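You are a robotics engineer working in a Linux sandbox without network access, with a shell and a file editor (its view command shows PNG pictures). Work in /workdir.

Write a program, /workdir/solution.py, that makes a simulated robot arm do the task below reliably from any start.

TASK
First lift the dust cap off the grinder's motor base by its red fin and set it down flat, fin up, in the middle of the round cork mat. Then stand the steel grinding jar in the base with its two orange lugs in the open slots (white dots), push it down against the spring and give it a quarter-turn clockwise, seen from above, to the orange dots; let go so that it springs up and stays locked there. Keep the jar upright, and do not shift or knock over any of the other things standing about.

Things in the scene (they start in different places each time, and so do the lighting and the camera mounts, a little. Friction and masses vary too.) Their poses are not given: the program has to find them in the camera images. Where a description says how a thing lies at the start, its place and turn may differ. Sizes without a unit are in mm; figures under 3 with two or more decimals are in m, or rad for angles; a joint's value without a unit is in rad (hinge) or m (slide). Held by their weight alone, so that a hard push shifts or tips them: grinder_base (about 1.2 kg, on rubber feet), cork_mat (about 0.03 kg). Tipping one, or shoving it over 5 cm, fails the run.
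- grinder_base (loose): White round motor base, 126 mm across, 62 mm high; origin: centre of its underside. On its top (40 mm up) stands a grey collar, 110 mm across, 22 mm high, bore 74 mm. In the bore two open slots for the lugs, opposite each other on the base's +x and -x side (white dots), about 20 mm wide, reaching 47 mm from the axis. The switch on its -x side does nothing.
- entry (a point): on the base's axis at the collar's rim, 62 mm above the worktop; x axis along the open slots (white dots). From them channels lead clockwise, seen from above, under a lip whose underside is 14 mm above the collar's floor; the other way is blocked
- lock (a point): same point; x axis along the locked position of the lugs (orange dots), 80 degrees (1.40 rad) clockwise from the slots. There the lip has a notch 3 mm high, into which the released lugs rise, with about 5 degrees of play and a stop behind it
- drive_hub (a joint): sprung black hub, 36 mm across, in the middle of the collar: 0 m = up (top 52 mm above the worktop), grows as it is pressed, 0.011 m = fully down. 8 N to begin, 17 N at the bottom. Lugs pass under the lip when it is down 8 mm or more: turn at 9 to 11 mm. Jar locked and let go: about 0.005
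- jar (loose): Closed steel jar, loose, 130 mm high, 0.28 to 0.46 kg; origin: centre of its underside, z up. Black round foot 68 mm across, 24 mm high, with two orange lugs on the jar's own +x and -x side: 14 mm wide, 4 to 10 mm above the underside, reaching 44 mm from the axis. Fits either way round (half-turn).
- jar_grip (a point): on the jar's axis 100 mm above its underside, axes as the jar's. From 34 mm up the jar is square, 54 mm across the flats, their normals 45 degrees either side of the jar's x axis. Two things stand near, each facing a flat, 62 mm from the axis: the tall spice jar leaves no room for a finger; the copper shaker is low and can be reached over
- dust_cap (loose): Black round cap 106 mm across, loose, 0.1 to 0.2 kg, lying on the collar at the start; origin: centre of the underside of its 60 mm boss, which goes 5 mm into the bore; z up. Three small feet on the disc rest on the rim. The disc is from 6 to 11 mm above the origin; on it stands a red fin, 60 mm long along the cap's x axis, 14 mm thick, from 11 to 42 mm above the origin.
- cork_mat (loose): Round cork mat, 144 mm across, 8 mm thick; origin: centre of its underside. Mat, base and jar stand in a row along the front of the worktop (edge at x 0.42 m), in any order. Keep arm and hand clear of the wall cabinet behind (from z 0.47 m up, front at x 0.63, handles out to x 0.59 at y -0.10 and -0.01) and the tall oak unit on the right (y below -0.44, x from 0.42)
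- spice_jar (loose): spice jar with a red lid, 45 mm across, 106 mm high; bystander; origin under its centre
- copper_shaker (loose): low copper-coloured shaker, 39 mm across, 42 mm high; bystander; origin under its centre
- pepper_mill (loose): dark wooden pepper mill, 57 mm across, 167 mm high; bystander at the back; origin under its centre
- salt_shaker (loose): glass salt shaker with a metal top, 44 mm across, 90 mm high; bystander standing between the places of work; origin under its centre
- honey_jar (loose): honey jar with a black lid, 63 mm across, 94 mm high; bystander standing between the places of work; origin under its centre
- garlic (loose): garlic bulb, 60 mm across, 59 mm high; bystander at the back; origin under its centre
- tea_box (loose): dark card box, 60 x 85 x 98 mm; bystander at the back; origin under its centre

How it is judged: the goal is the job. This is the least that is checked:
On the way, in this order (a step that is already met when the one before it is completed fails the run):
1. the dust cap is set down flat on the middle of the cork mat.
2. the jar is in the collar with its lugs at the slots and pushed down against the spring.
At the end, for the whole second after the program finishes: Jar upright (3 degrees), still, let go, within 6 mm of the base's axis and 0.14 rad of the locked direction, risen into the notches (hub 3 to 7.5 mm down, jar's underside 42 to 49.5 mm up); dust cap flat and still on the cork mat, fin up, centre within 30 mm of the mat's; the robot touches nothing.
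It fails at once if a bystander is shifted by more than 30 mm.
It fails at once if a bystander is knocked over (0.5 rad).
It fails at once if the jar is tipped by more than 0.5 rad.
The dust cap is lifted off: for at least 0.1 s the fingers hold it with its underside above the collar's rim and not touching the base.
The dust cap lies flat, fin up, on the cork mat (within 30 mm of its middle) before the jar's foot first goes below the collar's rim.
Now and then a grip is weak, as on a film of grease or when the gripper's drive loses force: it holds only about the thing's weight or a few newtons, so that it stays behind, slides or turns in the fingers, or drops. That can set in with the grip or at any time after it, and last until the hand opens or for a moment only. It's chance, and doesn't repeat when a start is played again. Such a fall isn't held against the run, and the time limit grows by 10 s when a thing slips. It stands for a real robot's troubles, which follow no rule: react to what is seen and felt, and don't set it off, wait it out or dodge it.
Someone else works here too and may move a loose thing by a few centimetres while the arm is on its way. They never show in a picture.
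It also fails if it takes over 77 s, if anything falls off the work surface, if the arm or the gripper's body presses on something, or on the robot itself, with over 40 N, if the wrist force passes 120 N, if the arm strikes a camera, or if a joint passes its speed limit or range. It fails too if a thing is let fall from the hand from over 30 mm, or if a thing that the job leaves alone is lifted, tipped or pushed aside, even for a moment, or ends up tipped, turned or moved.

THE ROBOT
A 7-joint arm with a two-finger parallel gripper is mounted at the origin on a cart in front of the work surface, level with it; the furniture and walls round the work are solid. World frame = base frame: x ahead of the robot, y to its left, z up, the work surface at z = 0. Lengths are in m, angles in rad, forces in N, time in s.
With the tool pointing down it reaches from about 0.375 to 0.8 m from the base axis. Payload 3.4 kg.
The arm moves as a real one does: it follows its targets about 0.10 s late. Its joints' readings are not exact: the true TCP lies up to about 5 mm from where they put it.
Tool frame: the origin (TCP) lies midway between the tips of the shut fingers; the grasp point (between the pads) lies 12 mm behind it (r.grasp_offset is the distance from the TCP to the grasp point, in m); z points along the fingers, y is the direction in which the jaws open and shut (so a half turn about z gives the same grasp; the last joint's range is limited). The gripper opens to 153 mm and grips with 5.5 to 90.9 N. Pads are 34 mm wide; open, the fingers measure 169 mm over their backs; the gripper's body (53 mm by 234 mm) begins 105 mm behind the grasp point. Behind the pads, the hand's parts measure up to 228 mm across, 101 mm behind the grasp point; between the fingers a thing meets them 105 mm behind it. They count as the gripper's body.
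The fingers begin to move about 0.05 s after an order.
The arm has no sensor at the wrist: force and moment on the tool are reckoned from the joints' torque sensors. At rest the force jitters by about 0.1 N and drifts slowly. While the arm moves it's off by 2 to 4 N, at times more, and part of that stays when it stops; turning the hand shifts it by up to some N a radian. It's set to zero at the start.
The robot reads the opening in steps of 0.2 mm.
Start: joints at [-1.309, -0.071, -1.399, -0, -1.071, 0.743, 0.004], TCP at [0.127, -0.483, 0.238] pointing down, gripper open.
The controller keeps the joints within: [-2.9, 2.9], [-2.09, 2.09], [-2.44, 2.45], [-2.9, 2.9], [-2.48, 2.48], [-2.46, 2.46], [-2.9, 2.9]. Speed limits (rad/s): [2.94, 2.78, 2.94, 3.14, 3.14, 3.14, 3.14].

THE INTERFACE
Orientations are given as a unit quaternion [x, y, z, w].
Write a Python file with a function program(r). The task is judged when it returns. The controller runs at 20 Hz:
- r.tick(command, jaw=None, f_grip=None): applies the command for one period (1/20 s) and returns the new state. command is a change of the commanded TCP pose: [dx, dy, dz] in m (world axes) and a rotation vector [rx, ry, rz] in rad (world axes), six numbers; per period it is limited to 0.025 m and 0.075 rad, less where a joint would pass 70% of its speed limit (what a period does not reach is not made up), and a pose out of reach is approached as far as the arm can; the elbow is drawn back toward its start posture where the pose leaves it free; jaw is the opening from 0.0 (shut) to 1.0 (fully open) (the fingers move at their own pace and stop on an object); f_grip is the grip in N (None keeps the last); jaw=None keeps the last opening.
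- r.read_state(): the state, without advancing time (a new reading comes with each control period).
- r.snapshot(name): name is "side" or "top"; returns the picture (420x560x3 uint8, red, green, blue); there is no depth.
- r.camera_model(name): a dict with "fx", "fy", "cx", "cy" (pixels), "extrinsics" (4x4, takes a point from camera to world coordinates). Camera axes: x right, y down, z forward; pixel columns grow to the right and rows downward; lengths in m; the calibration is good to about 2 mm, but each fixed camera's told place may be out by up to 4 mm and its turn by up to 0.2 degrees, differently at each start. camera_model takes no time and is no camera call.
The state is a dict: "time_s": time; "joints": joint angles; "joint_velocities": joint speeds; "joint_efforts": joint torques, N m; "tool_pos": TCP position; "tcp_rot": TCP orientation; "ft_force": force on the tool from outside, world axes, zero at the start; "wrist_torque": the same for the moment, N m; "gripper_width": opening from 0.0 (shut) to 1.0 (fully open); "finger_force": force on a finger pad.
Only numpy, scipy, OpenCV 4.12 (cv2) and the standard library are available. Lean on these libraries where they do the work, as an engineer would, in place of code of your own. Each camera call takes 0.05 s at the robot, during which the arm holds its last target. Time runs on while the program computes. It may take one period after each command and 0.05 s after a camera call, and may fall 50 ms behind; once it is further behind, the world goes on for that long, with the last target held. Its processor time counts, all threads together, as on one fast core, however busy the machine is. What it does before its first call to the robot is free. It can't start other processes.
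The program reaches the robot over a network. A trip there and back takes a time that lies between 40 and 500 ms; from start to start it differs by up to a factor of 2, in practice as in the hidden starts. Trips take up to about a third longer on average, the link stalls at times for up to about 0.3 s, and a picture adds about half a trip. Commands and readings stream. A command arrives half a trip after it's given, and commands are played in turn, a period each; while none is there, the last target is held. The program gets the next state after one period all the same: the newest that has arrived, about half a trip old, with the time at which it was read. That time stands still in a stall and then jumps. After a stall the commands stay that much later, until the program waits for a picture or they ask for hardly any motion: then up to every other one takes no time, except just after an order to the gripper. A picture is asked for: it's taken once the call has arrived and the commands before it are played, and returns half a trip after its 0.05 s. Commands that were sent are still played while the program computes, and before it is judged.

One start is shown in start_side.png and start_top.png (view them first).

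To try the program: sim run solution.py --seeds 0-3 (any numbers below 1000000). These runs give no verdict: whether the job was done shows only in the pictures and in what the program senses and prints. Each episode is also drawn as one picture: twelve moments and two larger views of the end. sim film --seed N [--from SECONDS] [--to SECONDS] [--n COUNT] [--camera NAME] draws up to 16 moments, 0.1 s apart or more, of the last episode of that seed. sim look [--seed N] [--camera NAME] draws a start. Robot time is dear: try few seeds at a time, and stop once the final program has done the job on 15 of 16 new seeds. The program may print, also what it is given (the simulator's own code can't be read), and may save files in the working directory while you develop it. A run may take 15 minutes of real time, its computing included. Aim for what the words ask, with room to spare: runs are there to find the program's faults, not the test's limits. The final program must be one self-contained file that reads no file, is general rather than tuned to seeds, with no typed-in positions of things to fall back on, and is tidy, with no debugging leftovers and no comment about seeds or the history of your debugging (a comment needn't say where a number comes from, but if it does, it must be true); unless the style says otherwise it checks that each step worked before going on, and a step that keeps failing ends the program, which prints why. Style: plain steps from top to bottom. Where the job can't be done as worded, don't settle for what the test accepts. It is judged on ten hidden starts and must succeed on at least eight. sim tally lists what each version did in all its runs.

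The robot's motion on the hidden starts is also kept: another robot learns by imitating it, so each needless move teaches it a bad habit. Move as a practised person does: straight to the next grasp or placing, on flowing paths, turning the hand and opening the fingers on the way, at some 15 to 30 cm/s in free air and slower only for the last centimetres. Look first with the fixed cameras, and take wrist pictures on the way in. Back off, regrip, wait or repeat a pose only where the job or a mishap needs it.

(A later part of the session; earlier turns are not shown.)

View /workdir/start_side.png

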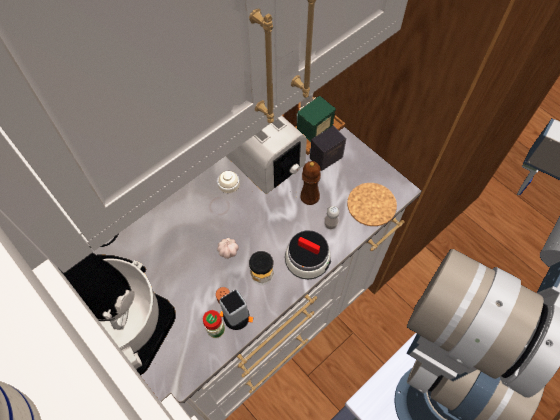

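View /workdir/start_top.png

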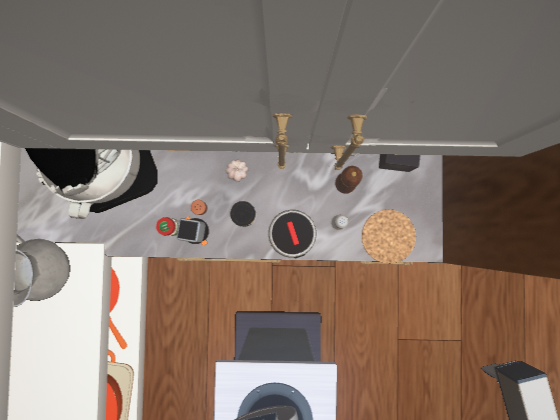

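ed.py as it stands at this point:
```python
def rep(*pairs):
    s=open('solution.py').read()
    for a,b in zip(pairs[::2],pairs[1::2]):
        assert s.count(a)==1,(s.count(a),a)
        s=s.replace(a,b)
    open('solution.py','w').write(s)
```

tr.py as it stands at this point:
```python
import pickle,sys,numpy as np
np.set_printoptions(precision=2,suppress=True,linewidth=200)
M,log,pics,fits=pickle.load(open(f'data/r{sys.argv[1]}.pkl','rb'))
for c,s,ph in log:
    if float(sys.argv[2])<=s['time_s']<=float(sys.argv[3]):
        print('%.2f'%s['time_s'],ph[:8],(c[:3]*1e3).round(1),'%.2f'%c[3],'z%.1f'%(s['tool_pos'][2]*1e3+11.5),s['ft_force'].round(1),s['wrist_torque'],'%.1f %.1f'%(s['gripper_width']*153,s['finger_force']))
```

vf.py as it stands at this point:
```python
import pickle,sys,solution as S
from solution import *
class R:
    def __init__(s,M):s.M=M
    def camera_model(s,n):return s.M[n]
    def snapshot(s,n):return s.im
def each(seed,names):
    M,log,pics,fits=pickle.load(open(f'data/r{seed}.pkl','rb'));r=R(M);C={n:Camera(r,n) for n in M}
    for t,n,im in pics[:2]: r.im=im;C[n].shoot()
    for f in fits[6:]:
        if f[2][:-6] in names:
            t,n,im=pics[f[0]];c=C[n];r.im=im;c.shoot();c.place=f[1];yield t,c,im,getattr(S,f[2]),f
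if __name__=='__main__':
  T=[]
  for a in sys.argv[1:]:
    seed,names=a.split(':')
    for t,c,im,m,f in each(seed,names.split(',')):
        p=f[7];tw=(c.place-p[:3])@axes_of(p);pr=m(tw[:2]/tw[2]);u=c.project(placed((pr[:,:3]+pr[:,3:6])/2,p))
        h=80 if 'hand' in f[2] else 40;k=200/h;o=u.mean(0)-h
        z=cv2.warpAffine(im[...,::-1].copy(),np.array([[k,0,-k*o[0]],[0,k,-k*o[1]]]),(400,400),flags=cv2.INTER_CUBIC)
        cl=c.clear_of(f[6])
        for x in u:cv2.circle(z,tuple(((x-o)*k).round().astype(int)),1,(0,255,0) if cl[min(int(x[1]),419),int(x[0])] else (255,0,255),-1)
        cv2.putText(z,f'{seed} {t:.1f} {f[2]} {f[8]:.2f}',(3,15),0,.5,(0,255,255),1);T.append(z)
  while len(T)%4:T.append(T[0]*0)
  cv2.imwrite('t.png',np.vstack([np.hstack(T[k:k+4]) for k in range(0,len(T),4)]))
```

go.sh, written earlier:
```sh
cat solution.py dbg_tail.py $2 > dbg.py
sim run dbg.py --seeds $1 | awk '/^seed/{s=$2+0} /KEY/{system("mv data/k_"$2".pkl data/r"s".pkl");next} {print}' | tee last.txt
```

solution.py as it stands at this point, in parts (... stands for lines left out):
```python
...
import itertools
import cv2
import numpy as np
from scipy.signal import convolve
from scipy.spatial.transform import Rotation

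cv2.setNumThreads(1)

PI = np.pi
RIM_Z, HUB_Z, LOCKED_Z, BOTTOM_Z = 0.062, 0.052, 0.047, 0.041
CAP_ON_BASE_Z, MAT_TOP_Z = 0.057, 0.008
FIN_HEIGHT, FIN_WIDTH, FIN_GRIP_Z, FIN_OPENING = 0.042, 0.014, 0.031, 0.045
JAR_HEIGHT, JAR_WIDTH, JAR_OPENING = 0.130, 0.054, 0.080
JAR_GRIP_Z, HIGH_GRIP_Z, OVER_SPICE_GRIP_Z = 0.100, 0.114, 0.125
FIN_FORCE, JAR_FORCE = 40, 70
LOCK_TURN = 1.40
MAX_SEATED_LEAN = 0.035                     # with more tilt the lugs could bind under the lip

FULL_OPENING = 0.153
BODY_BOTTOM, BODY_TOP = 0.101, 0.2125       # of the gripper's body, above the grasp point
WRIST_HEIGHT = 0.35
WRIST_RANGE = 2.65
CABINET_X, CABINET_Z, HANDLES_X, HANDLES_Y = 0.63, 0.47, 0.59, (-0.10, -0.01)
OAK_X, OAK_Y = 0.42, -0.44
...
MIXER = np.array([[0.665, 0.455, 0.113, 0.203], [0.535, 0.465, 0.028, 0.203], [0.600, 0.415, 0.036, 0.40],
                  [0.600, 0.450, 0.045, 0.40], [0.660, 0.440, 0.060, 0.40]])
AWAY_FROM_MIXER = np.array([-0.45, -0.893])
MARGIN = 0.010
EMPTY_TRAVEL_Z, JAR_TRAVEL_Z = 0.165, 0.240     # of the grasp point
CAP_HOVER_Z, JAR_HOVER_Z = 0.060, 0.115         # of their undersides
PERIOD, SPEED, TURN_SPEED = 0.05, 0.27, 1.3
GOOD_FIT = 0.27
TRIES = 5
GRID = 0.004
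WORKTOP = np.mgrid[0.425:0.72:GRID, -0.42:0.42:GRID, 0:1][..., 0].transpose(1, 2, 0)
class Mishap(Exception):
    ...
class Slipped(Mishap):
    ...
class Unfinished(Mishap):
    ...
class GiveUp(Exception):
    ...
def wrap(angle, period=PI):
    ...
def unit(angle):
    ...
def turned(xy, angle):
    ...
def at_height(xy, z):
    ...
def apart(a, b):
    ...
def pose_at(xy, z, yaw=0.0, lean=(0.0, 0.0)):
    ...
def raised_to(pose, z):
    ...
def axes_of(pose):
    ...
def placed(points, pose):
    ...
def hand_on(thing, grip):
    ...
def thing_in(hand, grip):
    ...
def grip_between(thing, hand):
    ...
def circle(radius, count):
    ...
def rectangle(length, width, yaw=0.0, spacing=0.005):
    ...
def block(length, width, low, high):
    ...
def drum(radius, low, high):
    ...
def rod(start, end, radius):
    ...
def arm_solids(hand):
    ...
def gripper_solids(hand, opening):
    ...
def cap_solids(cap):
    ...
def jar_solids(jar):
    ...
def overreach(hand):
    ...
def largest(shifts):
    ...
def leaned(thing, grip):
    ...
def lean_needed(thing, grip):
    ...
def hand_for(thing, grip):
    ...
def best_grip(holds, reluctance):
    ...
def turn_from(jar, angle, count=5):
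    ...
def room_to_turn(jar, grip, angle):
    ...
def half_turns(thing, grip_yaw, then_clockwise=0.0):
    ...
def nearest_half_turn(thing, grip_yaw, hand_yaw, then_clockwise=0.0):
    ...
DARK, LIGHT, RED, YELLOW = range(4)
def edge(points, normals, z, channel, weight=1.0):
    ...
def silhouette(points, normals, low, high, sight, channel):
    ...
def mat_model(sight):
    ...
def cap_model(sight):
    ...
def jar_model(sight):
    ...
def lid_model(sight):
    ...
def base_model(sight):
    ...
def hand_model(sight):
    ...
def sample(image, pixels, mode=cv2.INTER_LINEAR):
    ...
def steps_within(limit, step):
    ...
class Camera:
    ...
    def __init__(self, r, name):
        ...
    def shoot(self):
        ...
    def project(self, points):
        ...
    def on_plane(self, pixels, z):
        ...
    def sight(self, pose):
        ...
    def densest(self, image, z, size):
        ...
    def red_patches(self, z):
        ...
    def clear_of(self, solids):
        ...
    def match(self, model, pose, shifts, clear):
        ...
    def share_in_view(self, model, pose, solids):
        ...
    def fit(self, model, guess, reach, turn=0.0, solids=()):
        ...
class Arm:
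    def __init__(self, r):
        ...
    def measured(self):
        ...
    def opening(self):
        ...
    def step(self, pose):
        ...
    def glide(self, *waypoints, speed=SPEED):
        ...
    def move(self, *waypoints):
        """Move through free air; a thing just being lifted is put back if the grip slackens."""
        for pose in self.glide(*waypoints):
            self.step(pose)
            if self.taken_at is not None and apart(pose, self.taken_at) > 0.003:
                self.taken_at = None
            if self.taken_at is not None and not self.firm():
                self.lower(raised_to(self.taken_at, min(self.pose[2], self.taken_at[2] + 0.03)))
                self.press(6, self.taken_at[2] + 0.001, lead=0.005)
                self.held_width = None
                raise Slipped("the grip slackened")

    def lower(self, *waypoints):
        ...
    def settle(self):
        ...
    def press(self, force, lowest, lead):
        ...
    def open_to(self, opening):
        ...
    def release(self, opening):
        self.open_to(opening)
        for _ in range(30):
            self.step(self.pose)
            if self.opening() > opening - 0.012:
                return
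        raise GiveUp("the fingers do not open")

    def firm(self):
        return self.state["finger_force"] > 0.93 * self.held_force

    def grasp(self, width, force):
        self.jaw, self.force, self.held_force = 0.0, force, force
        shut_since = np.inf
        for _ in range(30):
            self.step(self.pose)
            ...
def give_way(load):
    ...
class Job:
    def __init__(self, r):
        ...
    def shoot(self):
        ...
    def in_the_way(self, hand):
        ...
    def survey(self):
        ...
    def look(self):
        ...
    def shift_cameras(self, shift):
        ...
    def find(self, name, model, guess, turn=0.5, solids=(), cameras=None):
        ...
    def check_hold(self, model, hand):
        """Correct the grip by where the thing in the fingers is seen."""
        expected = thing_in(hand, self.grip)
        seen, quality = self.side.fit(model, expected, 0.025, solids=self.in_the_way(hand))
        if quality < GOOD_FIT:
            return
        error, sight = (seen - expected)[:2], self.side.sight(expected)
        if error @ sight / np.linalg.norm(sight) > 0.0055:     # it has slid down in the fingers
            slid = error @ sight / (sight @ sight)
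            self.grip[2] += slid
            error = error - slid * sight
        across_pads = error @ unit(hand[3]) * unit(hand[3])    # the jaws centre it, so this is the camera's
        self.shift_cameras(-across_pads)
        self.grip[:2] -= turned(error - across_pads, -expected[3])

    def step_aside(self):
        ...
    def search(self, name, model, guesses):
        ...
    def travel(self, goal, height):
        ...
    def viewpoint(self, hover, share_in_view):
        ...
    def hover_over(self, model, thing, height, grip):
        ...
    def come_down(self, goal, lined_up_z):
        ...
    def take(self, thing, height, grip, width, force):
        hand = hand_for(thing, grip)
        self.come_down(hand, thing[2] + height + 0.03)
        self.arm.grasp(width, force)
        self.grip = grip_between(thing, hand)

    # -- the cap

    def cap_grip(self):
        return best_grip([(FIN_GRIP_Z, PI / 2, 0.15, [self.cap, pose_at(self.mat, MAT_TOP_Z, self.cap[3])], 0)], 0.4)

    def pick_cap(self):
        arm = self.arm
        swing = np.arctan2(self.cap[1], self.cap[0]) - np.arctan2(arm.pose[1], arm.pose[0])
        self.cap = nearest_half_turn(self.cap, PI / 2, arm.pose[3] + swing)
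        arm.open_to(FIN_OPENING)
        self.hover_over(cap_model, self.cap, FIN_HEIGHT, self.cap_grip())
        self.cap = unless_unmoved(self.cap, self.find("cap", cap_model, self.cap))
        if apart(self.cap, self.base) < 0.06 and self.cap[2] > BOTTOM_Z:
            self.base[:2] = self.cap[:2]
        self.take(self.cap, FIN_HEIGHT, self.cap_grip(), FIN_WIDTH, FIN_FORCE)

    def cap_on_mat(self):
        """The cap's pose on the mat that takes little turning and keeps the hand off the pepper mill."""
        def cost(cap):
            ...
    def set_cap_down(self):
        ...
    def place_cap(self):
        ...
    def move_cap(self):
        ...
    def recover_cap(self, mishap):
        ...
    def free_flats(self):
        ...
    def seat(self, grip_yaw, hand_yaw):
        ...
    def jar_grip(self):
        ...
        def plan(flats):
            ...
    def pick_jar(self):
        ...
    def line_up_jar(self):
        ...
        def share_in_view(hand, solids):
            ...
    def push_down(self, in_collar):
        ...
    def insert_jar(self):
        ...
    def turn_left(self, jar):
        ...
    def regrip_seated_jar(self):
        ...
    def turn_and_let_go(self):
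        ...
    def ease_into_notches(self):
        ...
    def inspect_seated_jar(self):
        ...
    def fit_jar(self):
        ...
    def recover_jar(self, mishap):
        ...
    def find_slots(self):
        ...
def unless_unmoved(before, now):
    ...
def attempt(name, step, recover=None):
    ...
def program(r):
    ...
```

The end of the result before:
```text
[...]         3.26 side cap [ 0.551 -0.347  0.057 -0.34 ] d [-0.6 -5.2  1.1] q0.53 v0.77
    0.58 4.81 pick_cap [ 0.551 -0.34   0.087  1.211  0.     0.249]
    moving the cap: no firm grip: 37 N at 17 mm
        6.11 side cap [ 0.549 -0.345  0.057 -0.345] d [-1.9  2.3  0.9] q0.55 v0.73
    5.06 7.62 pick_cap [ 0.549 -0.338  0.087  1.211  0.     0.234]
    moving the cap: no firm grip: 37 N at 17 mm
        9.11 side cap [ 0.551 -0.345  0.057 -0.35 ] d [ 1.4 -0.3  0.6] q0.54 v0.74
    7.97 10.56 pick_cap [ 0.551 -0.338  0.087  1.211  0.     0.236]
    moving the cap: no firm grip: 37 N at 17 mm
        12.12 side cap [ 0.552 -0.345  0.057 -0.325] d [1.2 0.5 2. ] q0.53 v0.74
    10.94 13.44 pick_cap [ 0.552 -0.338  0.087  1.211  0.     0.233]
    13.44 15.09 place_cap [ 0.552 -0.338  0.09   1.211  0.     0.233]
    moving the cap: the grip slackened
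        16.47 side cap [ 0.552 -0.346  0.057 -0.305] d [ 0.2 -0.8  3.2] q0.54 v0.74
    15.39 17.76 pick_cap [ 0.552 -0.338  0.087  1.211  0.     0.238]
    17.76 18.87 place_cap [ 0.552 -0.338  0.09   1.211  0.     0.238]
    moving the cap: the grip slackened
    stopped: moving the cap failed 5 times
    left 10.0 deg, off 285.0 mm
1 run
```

```bash
cd /workdir; python3 - <<'E'
from ed import rep
s=open('solution.py').read()
def between(a,b): return s[s.index(a):s.index(b)]
rep(between("    def cap_grip(","    def pick_cap("),'''    def cap_grip(self):
        """Across the fin; askew where there is no room for that, since the jaws then turn the cap."""
        poses = [self.cap, pose_at(self.mat, MAT_TOP_Z, self.cap[3])]
        cramped = lean_needed(self.cap, pose_at((0, 0), FIN_GRIP_Z, PI / 2)) > 0.06
        skews = steps_within(0.5, 0.25) if cramped else [0]
        return best_grip([(FIN_GRIP_Z, PI / 2 + skew, 0.15, poses, 0.1 * abs(skew)) for skew in skews], 0.4)

''',
"FIN_WIDTH, FIN_FORCE)\n","FIN_WIDTH, FIN_FORCE)\n        self.cap[3] = arm.pose[3] - PI / 2\n        self.grip = grip_between(self.cap, arm.pose)\n",
"0.031, 0.045","0.031, 0.054",
"> 0.0055:     #","> 0.007:      #",
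"""            if self.taken_at is not None and not self.firm():
""","""            slack = slack + 1 if self.taken_at is not None and not self.firm() else 0
            if slack > 2:
""",
'''slackens."""
''','''slackens."""
        slack = 0
''',
"> 0.93 * self.held_force","> (0.93 if self.pose[4:] @ self.pose[4:] < 0.02 ** 2 else 0.7) * self.held_force",
"    def firm(self):\n",'    def firm(self):\n        """Whether the pads press as ordered; they read less while a leaning hand squares a thing up."""\n')
E
bash go.sh 15-15; cp $(ls -t pics/film_*_15.png | head -1) s.png
```

View /workdir/s.png

```text
seed 15: ran (45.98 s, 1.32 s of it while the program computed)
  peaks (forces smoothed over 0.04 s; joint_speed as a share of its limit): {'wrist_N': 37.65, 'joint_speed': 0.44}
  printed:
        3.27 side hand [ 0.554 -0.338  0.137  0.711] d [2.5 3.9 0. ] q0.75 v0.49
        3.33 side cap [ 0.549 -0.345  0.057 -0.395] d [-3.  -3.3 -2. ] q0.52 v0.88
    0.54 4.53 pick_cap [ 0.549 -0.345  0.088  0.711 -0.098  0.121]
        8.43 side hand [0.536 0.24  0.093 0.711] d [-1.4 -3.3  0. ] q0.62 v0.33
        8.43 side cap [ 0.54   0.249  0.062 -0.86 ] d [3.  5.8 0. ] q0.22 v0.09
        8.43 side mat [0.536 0.242 0.    0.   ] d [ 0.2 -1.7  0. ] q0.37 v0.44
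        10.84 side cap [ 0.579  0.276  0.008 -0.99 ] d [43.2 34.7 -7.4] q0.22 v0.09
    4.53 10.84 place_cap [ 0.536  0.242  0.039  0.711 -0.101  0.118]
    moving the cap: cannot see the cap
        15.07 top cap [ 0.535  0.241  0.03  -0.9  ] d [ -0.5   0.3 -51.6] q0.44 v1.00
        15.07 side cap [ 0.54   0.245  0.    -0.9  ] d [ 2.5 -2.   0. ] q0.57 v1.00
        15.07 side cap [ 0.535  0.247  0.015 -0.9  ] d [-1.3  2.5  0. ] q0.56 v1.00
        15.07 side cap [ 0.531  0.248  0.03  -0.9  ] d [-4.8  6.8  0. ] q0.52 v1.00
        15.07 side cap [ 0.528  0.247  0.045 -0.9  ] d [-6.7  9.2  0. ] q0.39 v1.00
        15.07 side cap [ 0.527  0.244  0.06  -0.9  ] d [-6.4  9.2  0. ] q0.21 v1.00
        15.07 side cap [ 0.526  0.241  0.075 -0.9  ] d [-6.7  9.2  0. ] q0.15 v1.00
        15.07 side cap [ 0.524  0.238  0.09  -0.9  ] d [-6.7  9.2  0. ] q0.12 v1.00
        15.07 side cap [ 0.523  0.235  0.105 -0.9  ] d [-7.1  9.2  0. ] q0.10 v1.00
        15.07 top mat [0.534 0.243 0.    0.   ] d [-1.4  1.7  0. ] q0.50 v1.00
        15.07 side mat [0.535 0.242 0.    0.   ] d [-1.   0.8  0. ] q0.53 v1.00
        18.29 side hand [0.536 0.244 0.137 0.671] d [-0.6 -0.8  0. ] q0.64 v0.53
        18.34 side cap [ 0.538  0.246  0.008 -0.85 ] d [1.4 0.8 2.9] q0.55 v0.72
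    15.07 19.74 pick_cap [ 0.538  0.246  0.039  0.671 -0.009 -0.   ]
    19.74 20.23 place_cap [ 0.538  0.246  0.056  0.671 -0.009  0.   ]
    moving the cap: it slipped out of the fingers
        21.76 side hand [0.538 0.246 0.134 0.671] d [1.7 0.5 0. ] q0.64 v0.50
        21.81 side cap [ 0.522  0.234  0.008 -0.85 ] d [-16.1 -12.    2.9] q0.52 v0.73
    20.63 23.26 pick_cap [0.522 0.234 0.039 0.721 0.    0.   ]
        24.59 side hand [0.534 0.241 0.091 0.721] d [-0.5 -0.5  0. ] q0.65 v0.48
        24.59 side cap [ 0.536  0.244  0.06  -0.85 ] d [1.4 2.5 0. ] q0.49 v0.42
        24.59 side mat [0.533 0.24  0.    0.   ] d [-1.4 -2.   0. ] q0.51 v0.56
        26.76 side cap [ 0.534  0.24   0.008 -0.87 ] d [ 1.   0.  -1.1] q0.50 v0.54
        26.76 side mat [0.533 0.24  0.    0.   ] d [-0.5  0.   0. ] q0.51 v0.57
    23.26 26.76 place_cap [ 0.534  0.24   0.039  0.721  0.    -0.   ]
        26.89 top base [ 0.548 -0.344  0.    -0.25 ] d [ -0.8   1.1 -14.3] q0.61 v1.00
        29.57 side hand [ 0.54  -0.06   0.166 -0.44 ] d [-5.2  0.6  0. ] q0.66 v0.45
        29.62 side jar [ 0.553 -0.063  0.    -1.225] d [ 1.4 -2.5  0. ] q0.58 v0.47
    26.89 31.43 pick_jar [ 0.547 -0.063  0.24  -0.44  -0.007  0.09 ]
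        33.29 side hand [ 0.549 -0.344  0.24   0.535] d [ 0.3 -3.1  0. ] q0.59 v0.49
        33.29 side jar [ 0.544 -0.346  0.115 -0.25 ] d [-3.  -2.5  0. ] q0.40 v0.90
        33.34 side base [ 0.556 -0.338  0.    -0.23 ] d [7.7 5.8 1.1] q0.68 v0.82
    31.43 33.34 line_up_jar [ 0.549 -0.341  0.24   0.535 -0.04   0.113]
    34.20 36.20 push_down [ 0.557 -0.336  0.164  0.535 -0.04   0.1  ] F [-4.8 -1.9 -4.2 -0.3] [ 2.1  1.5 25.1  0.2]
    36.20 38.80 turn_and_let_go [ 0.554 -0.336  0.164 -0.452  0.034  0.102] F [ -5.1  -4.7 -21.5  -0.2] [ 7.7  3.  15.7  0.4]
        39.83 side hand [ 0.557 -0.331  0.211 -0.452] d [3.3 5.5 0. ] q0.44 v0.64
        39.83 side lid [ 0.55  -0.338  0.047 -1.317] d [-5.   0.2 -4.6] q0.35 v0.47
        39.88 side base [ 0.552 -0.343  0.    -0.25 ] d [-3.3 -4.8  0. ] q0.62 v0.40
        39.88 side base [ 0.553 -0.343  0.    -0.26 ] d [-3.  -4.5 -0.6] q0.62 v0.43
    38.80 39.88 inspect_seated_jar [ 0.554 -0.336  0.212 -0.452  0.034  0.102]
    fitting the jar: the jar is 19 degrees short of the lock
    41.27 41.82 push_down [ 0.55  -0.338  0.142 -0.532  0.076  0.129] F [-2.8 -0.6  0.  -0.3] [ 0.7  5.8 30.8  0. ]
    41.82 43.07 turn_and_let_go [ 0.548 -0.336  0.147 -0.875  0.092  0.12 ] F [ -0.9 -11.8 -30.2  -0. ] [6.1 0.7 2.4 0.5]
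        44.55 side hand [ 0.552 -0.329  0.213 -1.175] d [ 3.8 -4.   0. ] q0.69 v0.45
        44.60 side lid [ 0.552 -0.342  0.047 -1.605] d [ 2.2 -3.9  3.2] q0.37 v0.44
        44.60 side base [ 0.548 -0.34   0.    -0.25 ] d [-7.2 -1.4  0. ] q0.66 v0.53
        44.60 side base [ 0.549 -0.34   0.    -0.235] d [-6.9 -1.3  0.9] q0.66 v0.53
    43.07 44.60 inspect_seated_jar [ 0.548 -0.325  0.212 -1.175  0.092  0.12 ]
    done: the cap is on the mat and the jar is locked
    left 2.6 deg, off 4.7 mm
seed 15 drawn, picture: /workdir/pics/film_39_15.png
1 run
```

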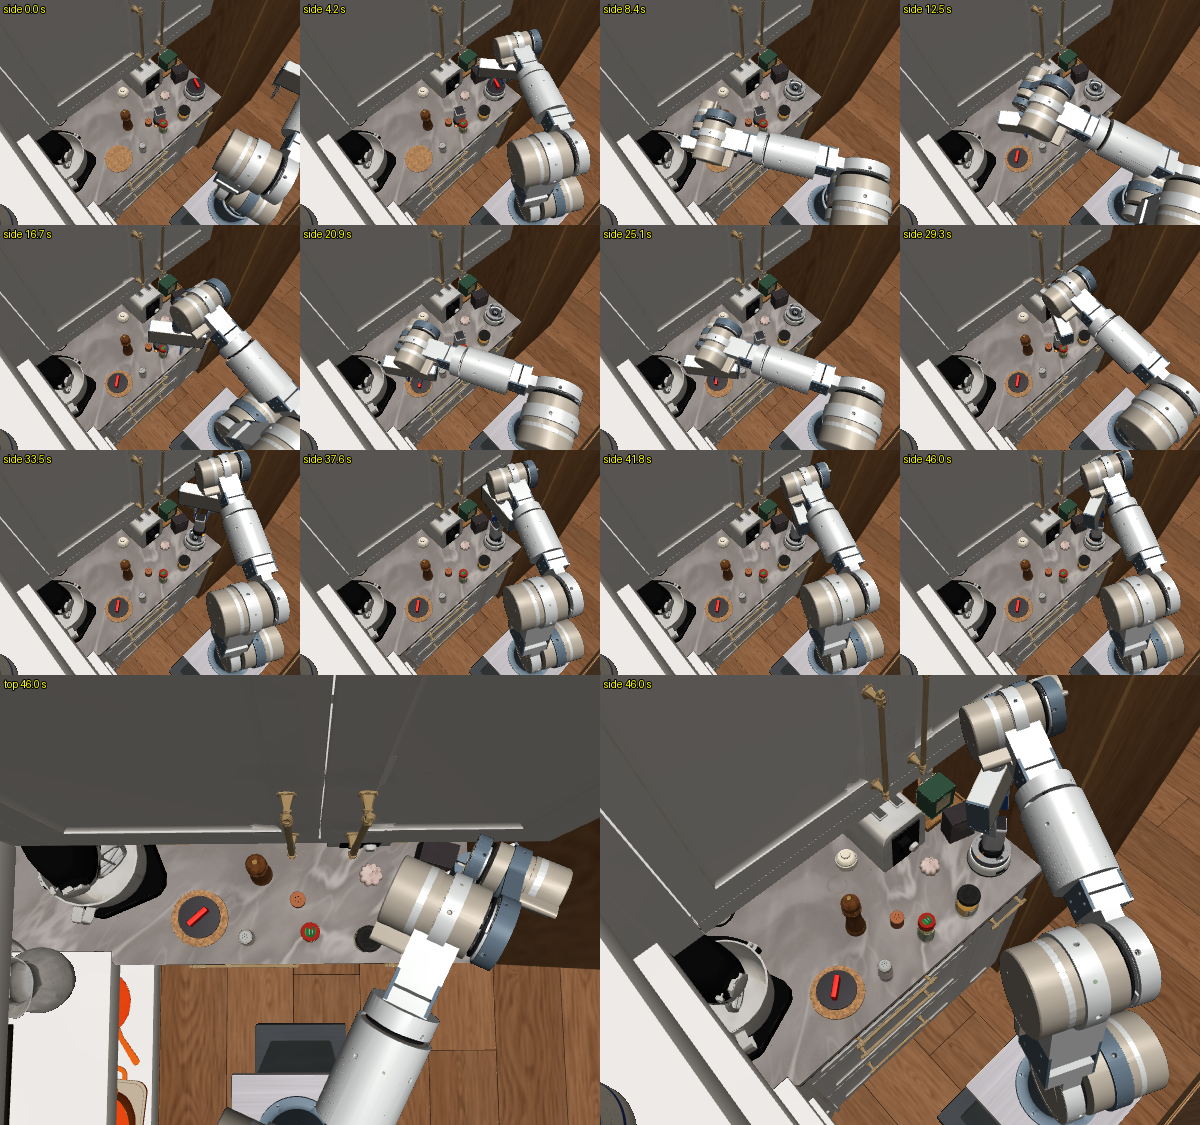

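```bash
cd /workdir; python3 tr.py 15 19.3 21; python3 vf.py 15:cap,jar,lid
```

View /workdir/t.png

```text
19.34 pick_cap [538.  246.2  39. ] 0.67 z42.1 [-1.7  1.   3.6] [ 0.07  0.46 -0.07] 54.1 0.0
19.38 pick_cap [538.  246.2  38.9] 0.67 z40.7 [-1.2  2.   1.8] [-0.13  0.27 -0.25] 54.1 0.0
19.44 pick_cap [538.  246.2  38.9] 0.67 z39.6 [-3.2  0.8  2.7] [0.03 0.13 0.02] 54.1 0.0
19.49 pick_cap [538.  246.2  38.9] 0.67 z39.6 [-1.6  1.3  2.5] [-0.03  0.12 -0.08] 53.1 0.0
19.54 pick_cap [538.  246.2  38.9] 0.67 z39.6 [-1.2  0.8  2.4] [ 0.01  0.19 -0.02] 46.4 0.0
19.59 pick_cap [538.  246.2  38.9] 0.67 z39.6 [-2.   0.4  2.1] [0.02 0.09 0.03] 36.9 0.0
19.64 pick_cap [538.  246.2  38.9] 0.67 z39.6 [-1.8  0.3  1.9] [0.05 0.07 0.06] 26.4 0.0
19.69 pick_cap [538.  246.2  38.9] 0.67 z39.7 [-3.7  0.1  2.7] [-0.22  0.35 -0.11] 15.3 0.1
19.74 pick_cap [538.  246.2  38.9] 0.67 z39.8 [-3.4 -0.7  4.2] [-0.11  0.65  0.05] 13.8 39.9
19.79 place_ca [538.  246.2  38.9] 0.67 z39.8 [-1.4 -0.1  2.4] [0.06 0.27 0.06] 13.8 39.8
19.84 place_ca [538.  246.2  39.2] 0.67 z39.8 [-1.4  0.2  2.3] [0.03 0.3  0.03] 13.8 39.8
19.89 place_ca [538.  246.2  40.5] 0.67 z39.8 [-1.1  0.3  2.5] [-0.04  0.24  0.02] 13.8 30.0
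19.94 place_ca [538.  246.2  43.8] 0.67 z39.9 [-1.6 -0.1  1.3] [-0.01  0.18  0.05] 14.0 12.0
19.99 place_ca [538.  246.2  49.5] 0.67 z40.3 [-1.   0.5 -1. ] [ 0.03 -0.09  0.03] 14.0 10.7
20.04 place_ca [537.9 246.1  57.5] 0.67 z41.8 [-1.7  1.  -2.6] [-0.13 -0.32 -0.04] 14.0 10.6
20.08 place_ca [537.9 246.2  57.5] 0.67 z44.6 [-2.4  1.4 -2.6] [-0.16 -0.27 -0.08] 14.0 10.5
20.14 place_ca [537.9 246.2  57.5] 0.67 z51.0 [-3.4 -1.7 -0.9] [ 0.03 -0.02  0.25] 13.8 10.5
20.19 place_ca [538.  246.2  57.5] 0.67 z56.8 [-3.3  1.3  2.1] [-0.18  0.03 -0.09] 13.8 10.5
20.23 place_ca [538.  246.2  57.5] 0.67 z60.2 [0.4 0.1 3. ] [ 0.24 -0.12  0.17] 8.4 0.0
20.29 place_ca [538.  246.2  56.4] 0.67 z62.0 [-1.7  1.9  1.9] [-0.1  -0.22 -0.1 ] 2.4 0.0
20.34 place_ca [538.  246.2  56.4] 0.67 z61.5 [-1.4  0.7  2.4] [ 0.01  0.09 -0.02] 0.9 0.0
20.38 place_ca [538.  246.2  56.4] 0.67 z60.5 [-0.7  0.7  1.5] [-0.02  0.09 -0.06] 0.7 0.0
20.43 place_ca [538.  246.2  56.4] 0.67 z59.9 [ 4.  11.5 30.7] [ 2.77 -1.28  0.02] 6.5 15.1
20.49 place_ca [538.  246.2  56.4] 0.67 z60.3 [ 3.7  2.9 17.8] [ 1.07 -0.66  0.14] 17.4 7.0
20.53 place_ca [538.  246.2  56.4] 0.67 z60.4 [ 4.7  3.8 20.8] [ 1.21 -0.94  0.13] 26.2 9.0
20.59 place_ca [538.  246.2  56.4] 0.67 z60.6 [ 5.4  3.3 23.4] [ 1.44 -1.18  0.38] 38.9 10.4
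20.63 place_ca [538.  246.2  56.4] 0.67 z60.7 [ 4.2  2.9 22.6] [ 1.19 -1.02  0.3 ] 47.2 10.3
20.68 pick_cap [538.  246.2  56.4] 0.67 z60.7 [ 4.1  2.9 22.7] [ 1.37 -1.09  0.41] 51.1 10.2
20.74 pick_cap [538.  246.2  56.7] 0.67 z60.8 [ 4.8  3.4 24.1] [ 1.34 -1.01  0.33] 53.1 10.6
20.79 pick_cap [538.  246.2  57.8] 0.67 z60.8 [ 4.8  3.1 23.3] [ 1.35 -0.93  0.36] 53.7 10.1
20.84 pick_cap [538.  246.2  60.7] 0.67 z60.8 [ 4.4  2.9 21.1] [ 1.24 -0.92  0.32] 53.9 9.3
20.89 pick_cap [538.  246.2  66. ] 0.67 z60.9 [ 1.   2.3 14. ] [ 0.72 -0.99  0.29] 53.9 5.5
20.93 pick_cap [538.  246.2  73.9] 0.67 z61.0 [-3.   0.1  0. ] [ 0.05 -0.34  0.18] 53.9 0.0
20.99 pick_cap [538.  246.2  84.1] 0.67 z62.5 [-2.4  0.8  0.3] [-0.08  0.19 -0.07] 53.9 0.0
```

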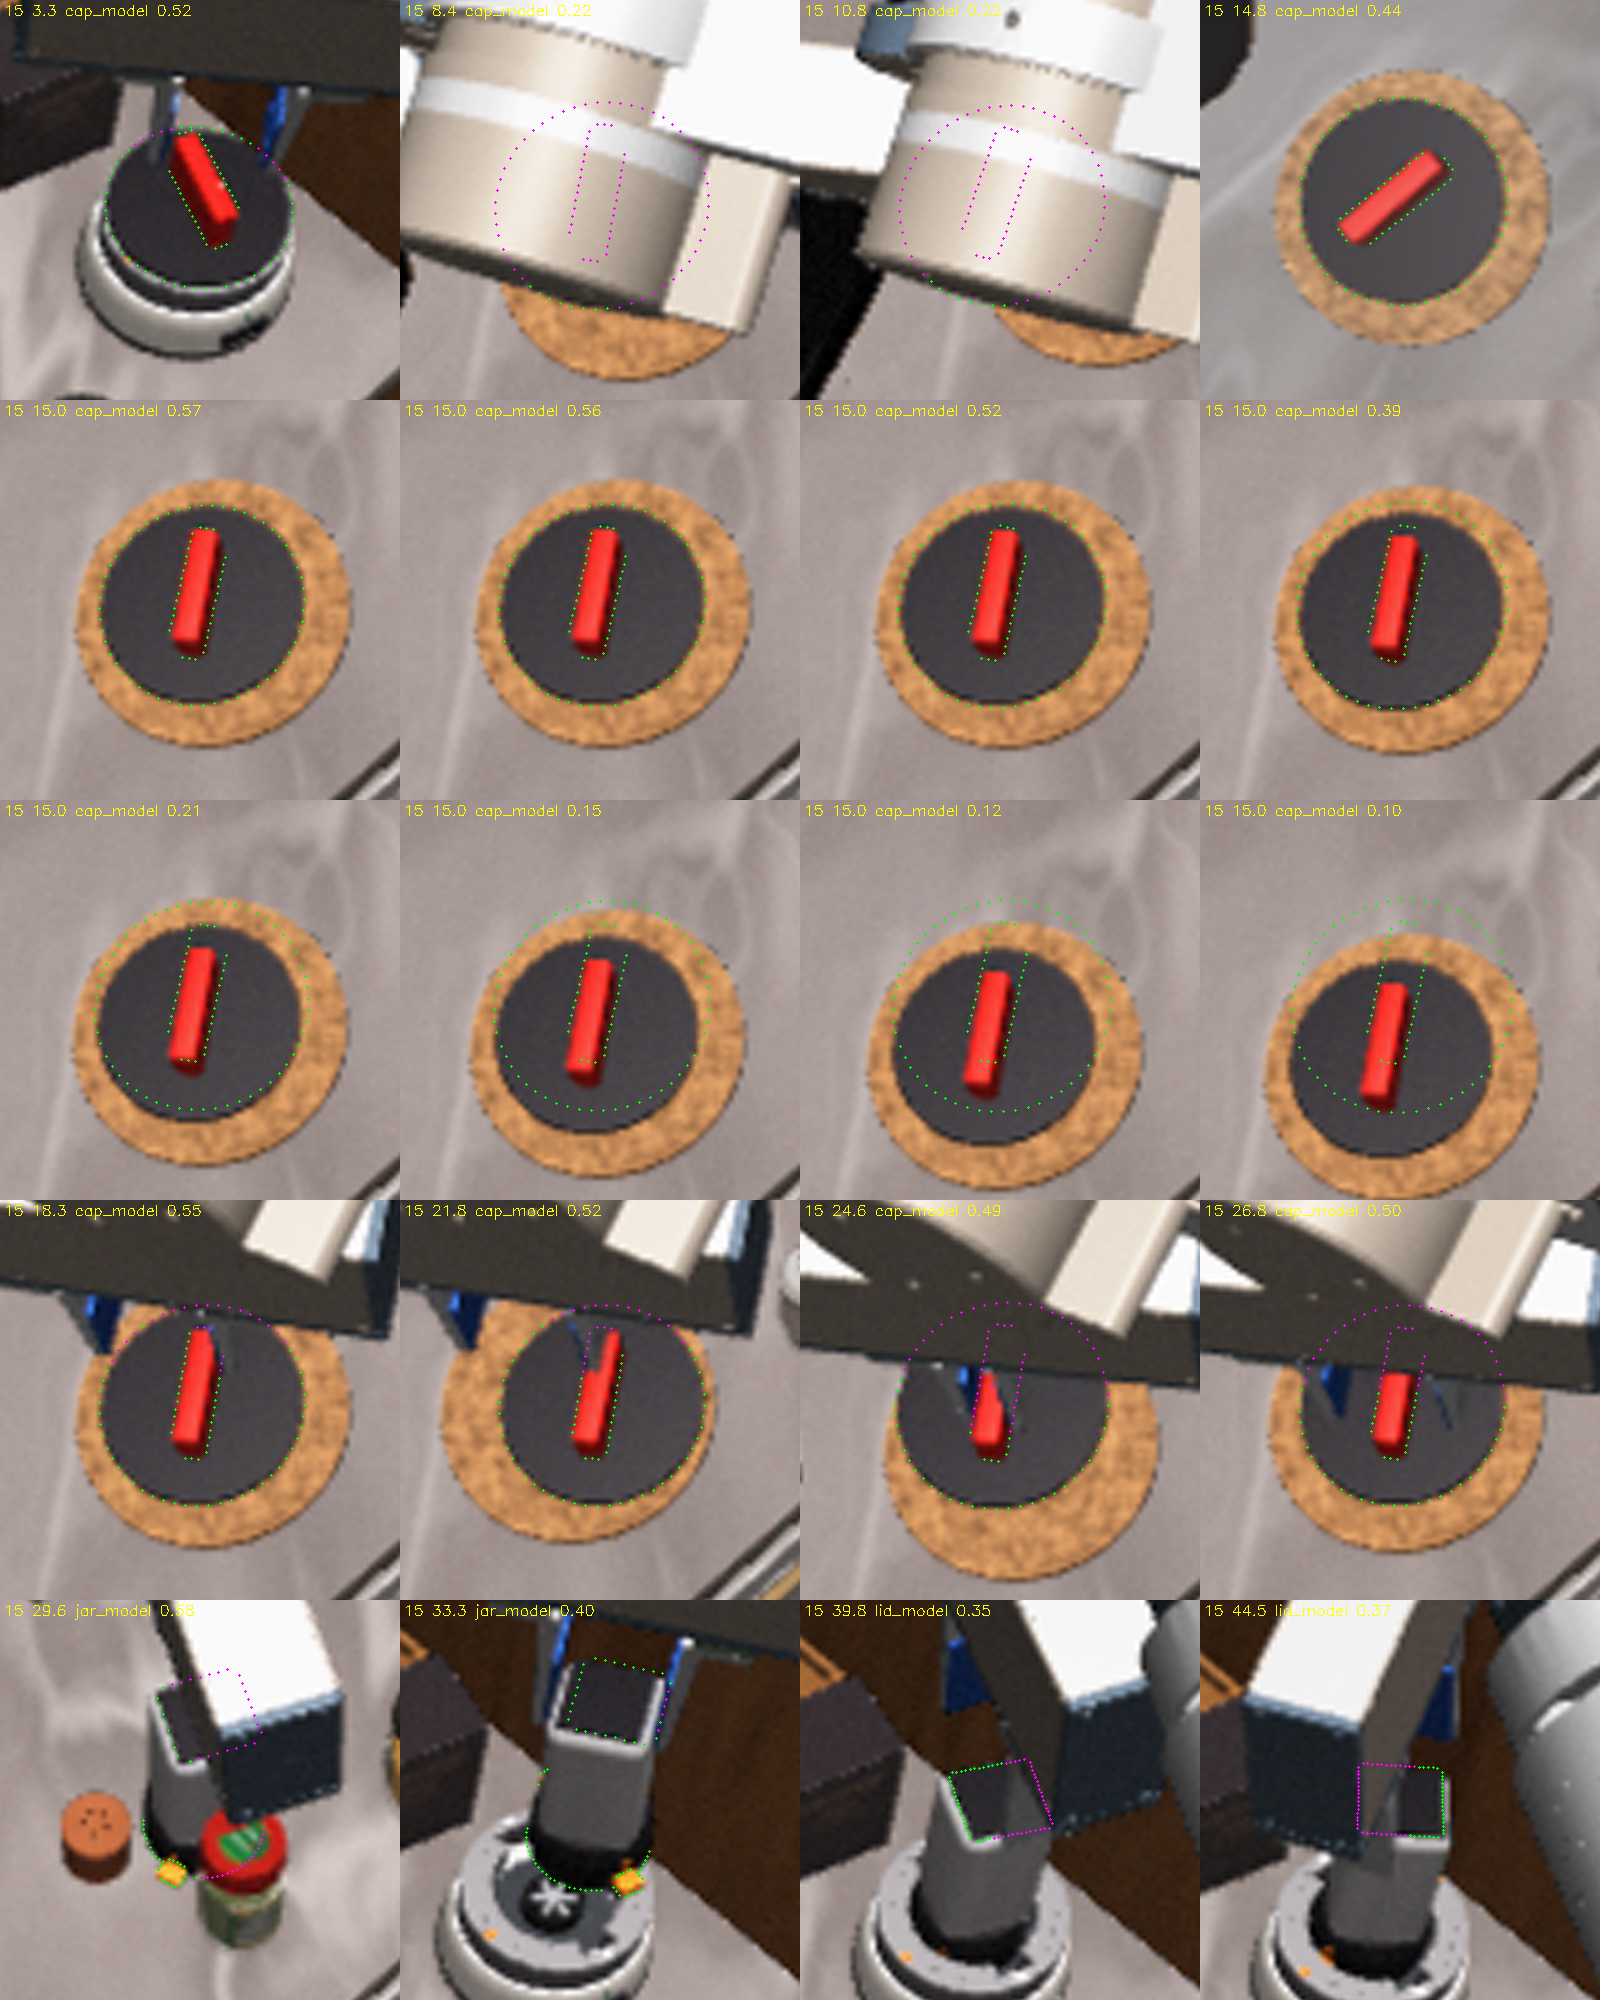

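```bash
cd /workdir; python3 tr.py 15 30.2 36.3 | awk 'NR<8||NR%8==0'; python3 tr.py 7 13.7 19.6 | awk 'NR<6||NR%12==0';python3 tr.py 5 17.5 18.2
cat > t8.py <<'E'
from vf import *
np.set_printoptions(precision=3,suppress=True,linewidth=200)
for seed in sys.argv[1:]:
    for t,c,im,m,f in each(seed,['jar']):
        if f[3][2]>.05:
            R_=[(c.fit(m,f[3]+[0,0,0,0,a,b],.012,0,f[6]),a,b) for a in np.arange(-.08,.081,.02) for b in np.arange(-.08,.081,.02)]
            (p,q),a,b=max(R_,key=lambda r:r[0][1]);print(seed,f[3],'%.2f -> %.2f'%(f[8],q),p-f[3])
E
python3 t8.py 15 7 12 5 4
```

```text
30.23 pick_jar [547.1 -63.1 125.1] -0.44 z129.7 [ 0.4 -0.8  1.2] [ 0.59  0.19 -0.11] 80.1 0.0
30.27 pick_jar [547.1 -63.1 124.8] -0.44 z125.8 [-0.2 -0.7 -0.1] [ 0.44  0.11 -0.02] 80.1 0.0
30.32 pick_jar [547.1 -63.1 124.8] -0.44 z123.3 [-1.  -1.7  2.9] [0.98 0.09 0.14] 80.1 0.0
30.38 pick_jar [547.1 -63.1 124.8] -0.44 z123.0 [ 0.1 -1.3  2.7] [ 0.75  0.14 -0.03] 79.2 0.0
30.43 pick_jar [547.1 -63.1 124.8] -0.44 z123.7 [-0.8 -0.1  1.5] [ 0.39 -0.04  0.16] 72.4 0.0
30.46 pick_jar [547.1 -63.1 124.8] -0.44 z124.4 [-0.6  0.2  0.4] [ 0.18 -0.05  0.11] 66.2 0.0
30.52 pick_jar [547.1 -63.1 124.8] -0.44 z125.5 [-0.3 -1.8 -3.4] [ 0.27 -0.23  0.17] 53.9 69.9
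30.57 pick_jar [547.1 -63.1 124.8] -0.44 z125.8 [-0.2 -1.5 -2.3] [ 0.55 -0.1   0.16] 53.9 69.6
30.98 pick_jar [547.1 -63.1 169.8] -0.44 z140.7 [-0.7 -0.5 -6.8] [0.17 0.07 0.05] 53.9 69.6
31.38 pick_jar [547.1 -63.1 239. ] -0.44 z233.3 [ 1.5 -0.4 -1.3] [ 0.36  0.2  -0.19] 53.9 69.6
31.77 line_up_ [547.3 -86.3 240. ] -0.36 z239.4 [ 0.4  1.3 -0.8] [ 0.98  0.18 -0.06] 53.9 69.6
32.17 line_up_ [ 548.1 -188.7  240. ] 0.00 z239.2 [-1.9 -1.4 -2.6] [ 0.56 -0.04  0.35] 53.9 69.6
32.57 line_up_ [ 548.9 -294.3  240. ] 0.37 z239.1 [-1.7 -0.5 -1.4] [0.62 0.18 0.28] 53.9 69.6
32.98 line_up_ [ 549.2 -340.8  239.8] 0.54 z238.6 [-1.7  0.5 -3. ] [-0.06  0.09 -0.16] 53.9 69.6
33.60 line_up_ [ 550.7 -339.9  234.1] 0.54 z240.5 [-2.4  0.3 -0.6] [0.51 0.34 0.13] 53.9 69.6
34.00 line_up_ [ 556.7 -336.1  192.7] 0.54 z199.4 [-3.  -0.3 -4.5] [ 0.45 -0.1   0.31] 53.9 69.6
34.26 push_dow [ 556.7 -336.1  188.5] 0.54 z191.4 [-3.2  0.3 -0.2] [0.51 0.26 0.2 ] 53.9 69.6
34.80 push_dow [ 556.7 -336.1  186.2] 0.54 z187.9 [ 0.1 -0.4 -3.6] [0.35 0.19 0.05] 53.9 69.6
35.17 push_dow [ 556.7 -336.1  179.3] 0.54 z182.4 [-2.8  1.5 -4. ] [ 0.15 -0.12  0.01] 53.9 69.6
35.60 push_dow [ 556.7 -336.1  172.9] 0.54 z177.0 [-2.1  0.6  7.1] [-0.07  0.96 -0.18] 53.9 69.8
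36.01 push_dow [ 556.7 -336.1  165.5] 0.54 z170.5 [-3.8  1.5 11.3] [-0.2   1.   -0.24] 53.9 69.9
36.20 turn_and [ 556.6 -336.2  164.4] 0.52 z167.4 [-6.8 -0.  23.8] [-0.41  1.28 -0.05] 53.9 70.1
13.70 pick_jar [539.6 295.  125.1] 2.74 z126.5 [-4.6 -1.5 -2. ] [-0.2   0.61 -0.28] 80.1 0.0
13.76 pick_jar [539.6 295.  125. ] 2.74 z124.4 [-4.4 -1.4 -0.5] [-0.25  0.56 -0.26] 80.1 0.0
13.80 pick_jar [539.6 295.  125. ] 2.74 z124.2 [-3.8 -1.2  1.5] [-0.31  0.45 -0.25] 80.1 0.0
13.85 pick_jar [539.6 295.  125. ] 2.74 z124.6 [-3.9 -1.2  0.7] [-0.28  0.5  -0.27] 78.4 0.0
13.91 pick_jar [539.6 295.  125. ] 2.74 z125.2 [-5.1 -0.4 -0.3] [-0.12  0.66 -0.32] 69.4 0.0
14.26 pick_jar [539.6 295.  132.3] 2.74 z126.3 [-4.5 -1.2 -4.6] [-0.23  0.59 -0.31] 53.9 69.7
14.86 pick_jar [539.6 295.  239. ] 2.74 z234.9 [-3.7 -1.2 -1.6] [-0.23  0.54 -0.26] 53.9 69.7
15.45 line_up_ [528.6 222.  240. ] 2.41 z239.0 [-4.7  2.3 -2.3] [ 0.08  0.6  -0.29] 53.9 69.7
16.06 line_up_ [504.6  62.8 240. ] 1.69 z239.4 [-4.4 -0.6 -3.6] [-0.09  0.61 -0.24] 53.9 69.7
16.64 line_up_ [491.6 -23.4 240. ] 1.31 z239.5 [-3.   0.7 -2.8] [ 0.02  0.56 -0.22] 53.9 69.7
17.47 line_up_ [489.2 -27.1 202.7] 1.31 z219.1 [-0.5  1.7 -3. ] [ 0.22  0.22 -0.11] 53.9 69.7
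18.07 push_dow [489.  -27.3 188.5] 1.31 z192.6 [-2.8  1.1 -1.9] [ 0.11  0.55 -0.15] 53.9 69.7
18.65 push_dow [489.  -27.3 177.2] 1.31 z180.3 [-3.6  1.3 -3. ] [ 0.13  0.63 -0.18] 53.9 69.7
19.26 push_dow [489.  -27.3 164.8] 1.31 z169.6 [-3.4  1.1 11.2] [-0.21  0.98 -0.17] 53.9 69.8
17.50 pick_jar [562.1 -53.1  99.9] 3.22 z100.1 [ 2.3 -5.6 -1. ] [-1.8  -0.38 -1.26] 77.5 0.0
17.54 pick_jar [562.1 -53.1  99.9] 3.22 z100.3 [ 2.  -6.  -1.2] [-1.94 -0.29 -1.31] 70.9 0.0
17.59 pick_jar [562.1 -53.1  99.9] 3.22 z100.7 [ 2.4 -4.7  0.1] [-1.62 -0.21 -0.95] 61.2 0.7
17.64 pick_jar [562.1 -53.1  99.9] 3.22 z101.1 [ 1.7 -5.2 -0.5] [-1.57 -0.06 -0.98] 54.1 69.4
17.70 line_up_ [562.1 -53.1  99.9] 3.22 z101.1 [ 0.8 -4.9 -4. ] [-1.56  0.07 -0.97] 54.1 69.4
17.73 line_up_ [562.1 -53.1 100. ] 3.22 z101.1 [ 1.  -4.9 -3.6] [-1.55 -0.01 -1.  ] 54.1 69.4
17.79 line_up_ [562.1 -53.1 100.9] 3.22 z101.1 [ 1.3 -5.  -3.1] [-1.66 -0.09 -1.04] 54.1 69.4
17.84 line_up_ [562.1 -53.1 103.2] 3.22 z101.1 [ 1.5 -4.9 -5. ] [-1.73  0.14 -0.97] 54.1 69.4
17.89 line_up_ [562.1 -53.1 107.4] 3.22 z101.3 [ 3.7 -6.5 -4.3] [-1.96 -0.83 -1.57] 54.1 69.4
17.95 line_up_ [562.1 -53.1 114. ] 3.22 z102.4 [ 2.1 -4.2 -4. ] [-1.18 -0.52 -0.99] 54.1 69.4
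17.99 line_up_ [562.1 -53.1 123. ] 3.22 z104.7 [ 5.2 -6.7 -5.7] [-2.1  -1.28 -1.85] 54.1 69.4
18.05 line_up_ [562.1 -53.1 133.9] 3.22 z110.7 [ 0.9 -7.3 -5.3] [-2.25 -0.08 -1.43] 54.1 69.4
18.10 line_up_ [562.1 -53.1 146.2] 3.22 z118.9 [ 1.9 -5.4 -5.3] [-1.68 -0.42 -1.25] 54.1 69.4
18.15 line_up_ [562.1 -53.1 159.2] 3.22 z129.8 [ 3.  -6.8 -5.2] [-2.07 -0.71 -1.59] 54.1 69.4
18.19 line_up_ [562.1 -53.1 172.4] 3.22 z140.5 [ 0.4 -6.7 -3.2] [-1.93 -0.11 -1.25] 54.1 69.4
15 [ 0.547 -0.344  0.115 -0.25   0.     0.045] 0.40 -> 0.51 [-0.003 -0.003  0.     0.     0.04   0.04 ]
7 [ 0.492 -0.023  0.115  0.52  -0.    -0.   ] 0.55 -> 0.57 [ 0.002  0.007  0.     0.    -0.02  -0.04 ]
12 [ 0.493 -0.047  0.115  2.527  0.     0.   ] 0.55 -> 0.58 [-0.002 -0.002  0.     0.     0.     0.02 ]
5 [0.505 0.24  0.116 2.412 0.    0.   ] 0.51 -> 0.51 [-0.001 -0.001  0.     0.     0.     0.   ]
4 [ 0.498 -0.043  0.116  2.622 -0.     0.   ] 0.50 -> 0.52 [ 0.001  0.001  0.     0.    -0.02   0.02 ]
```

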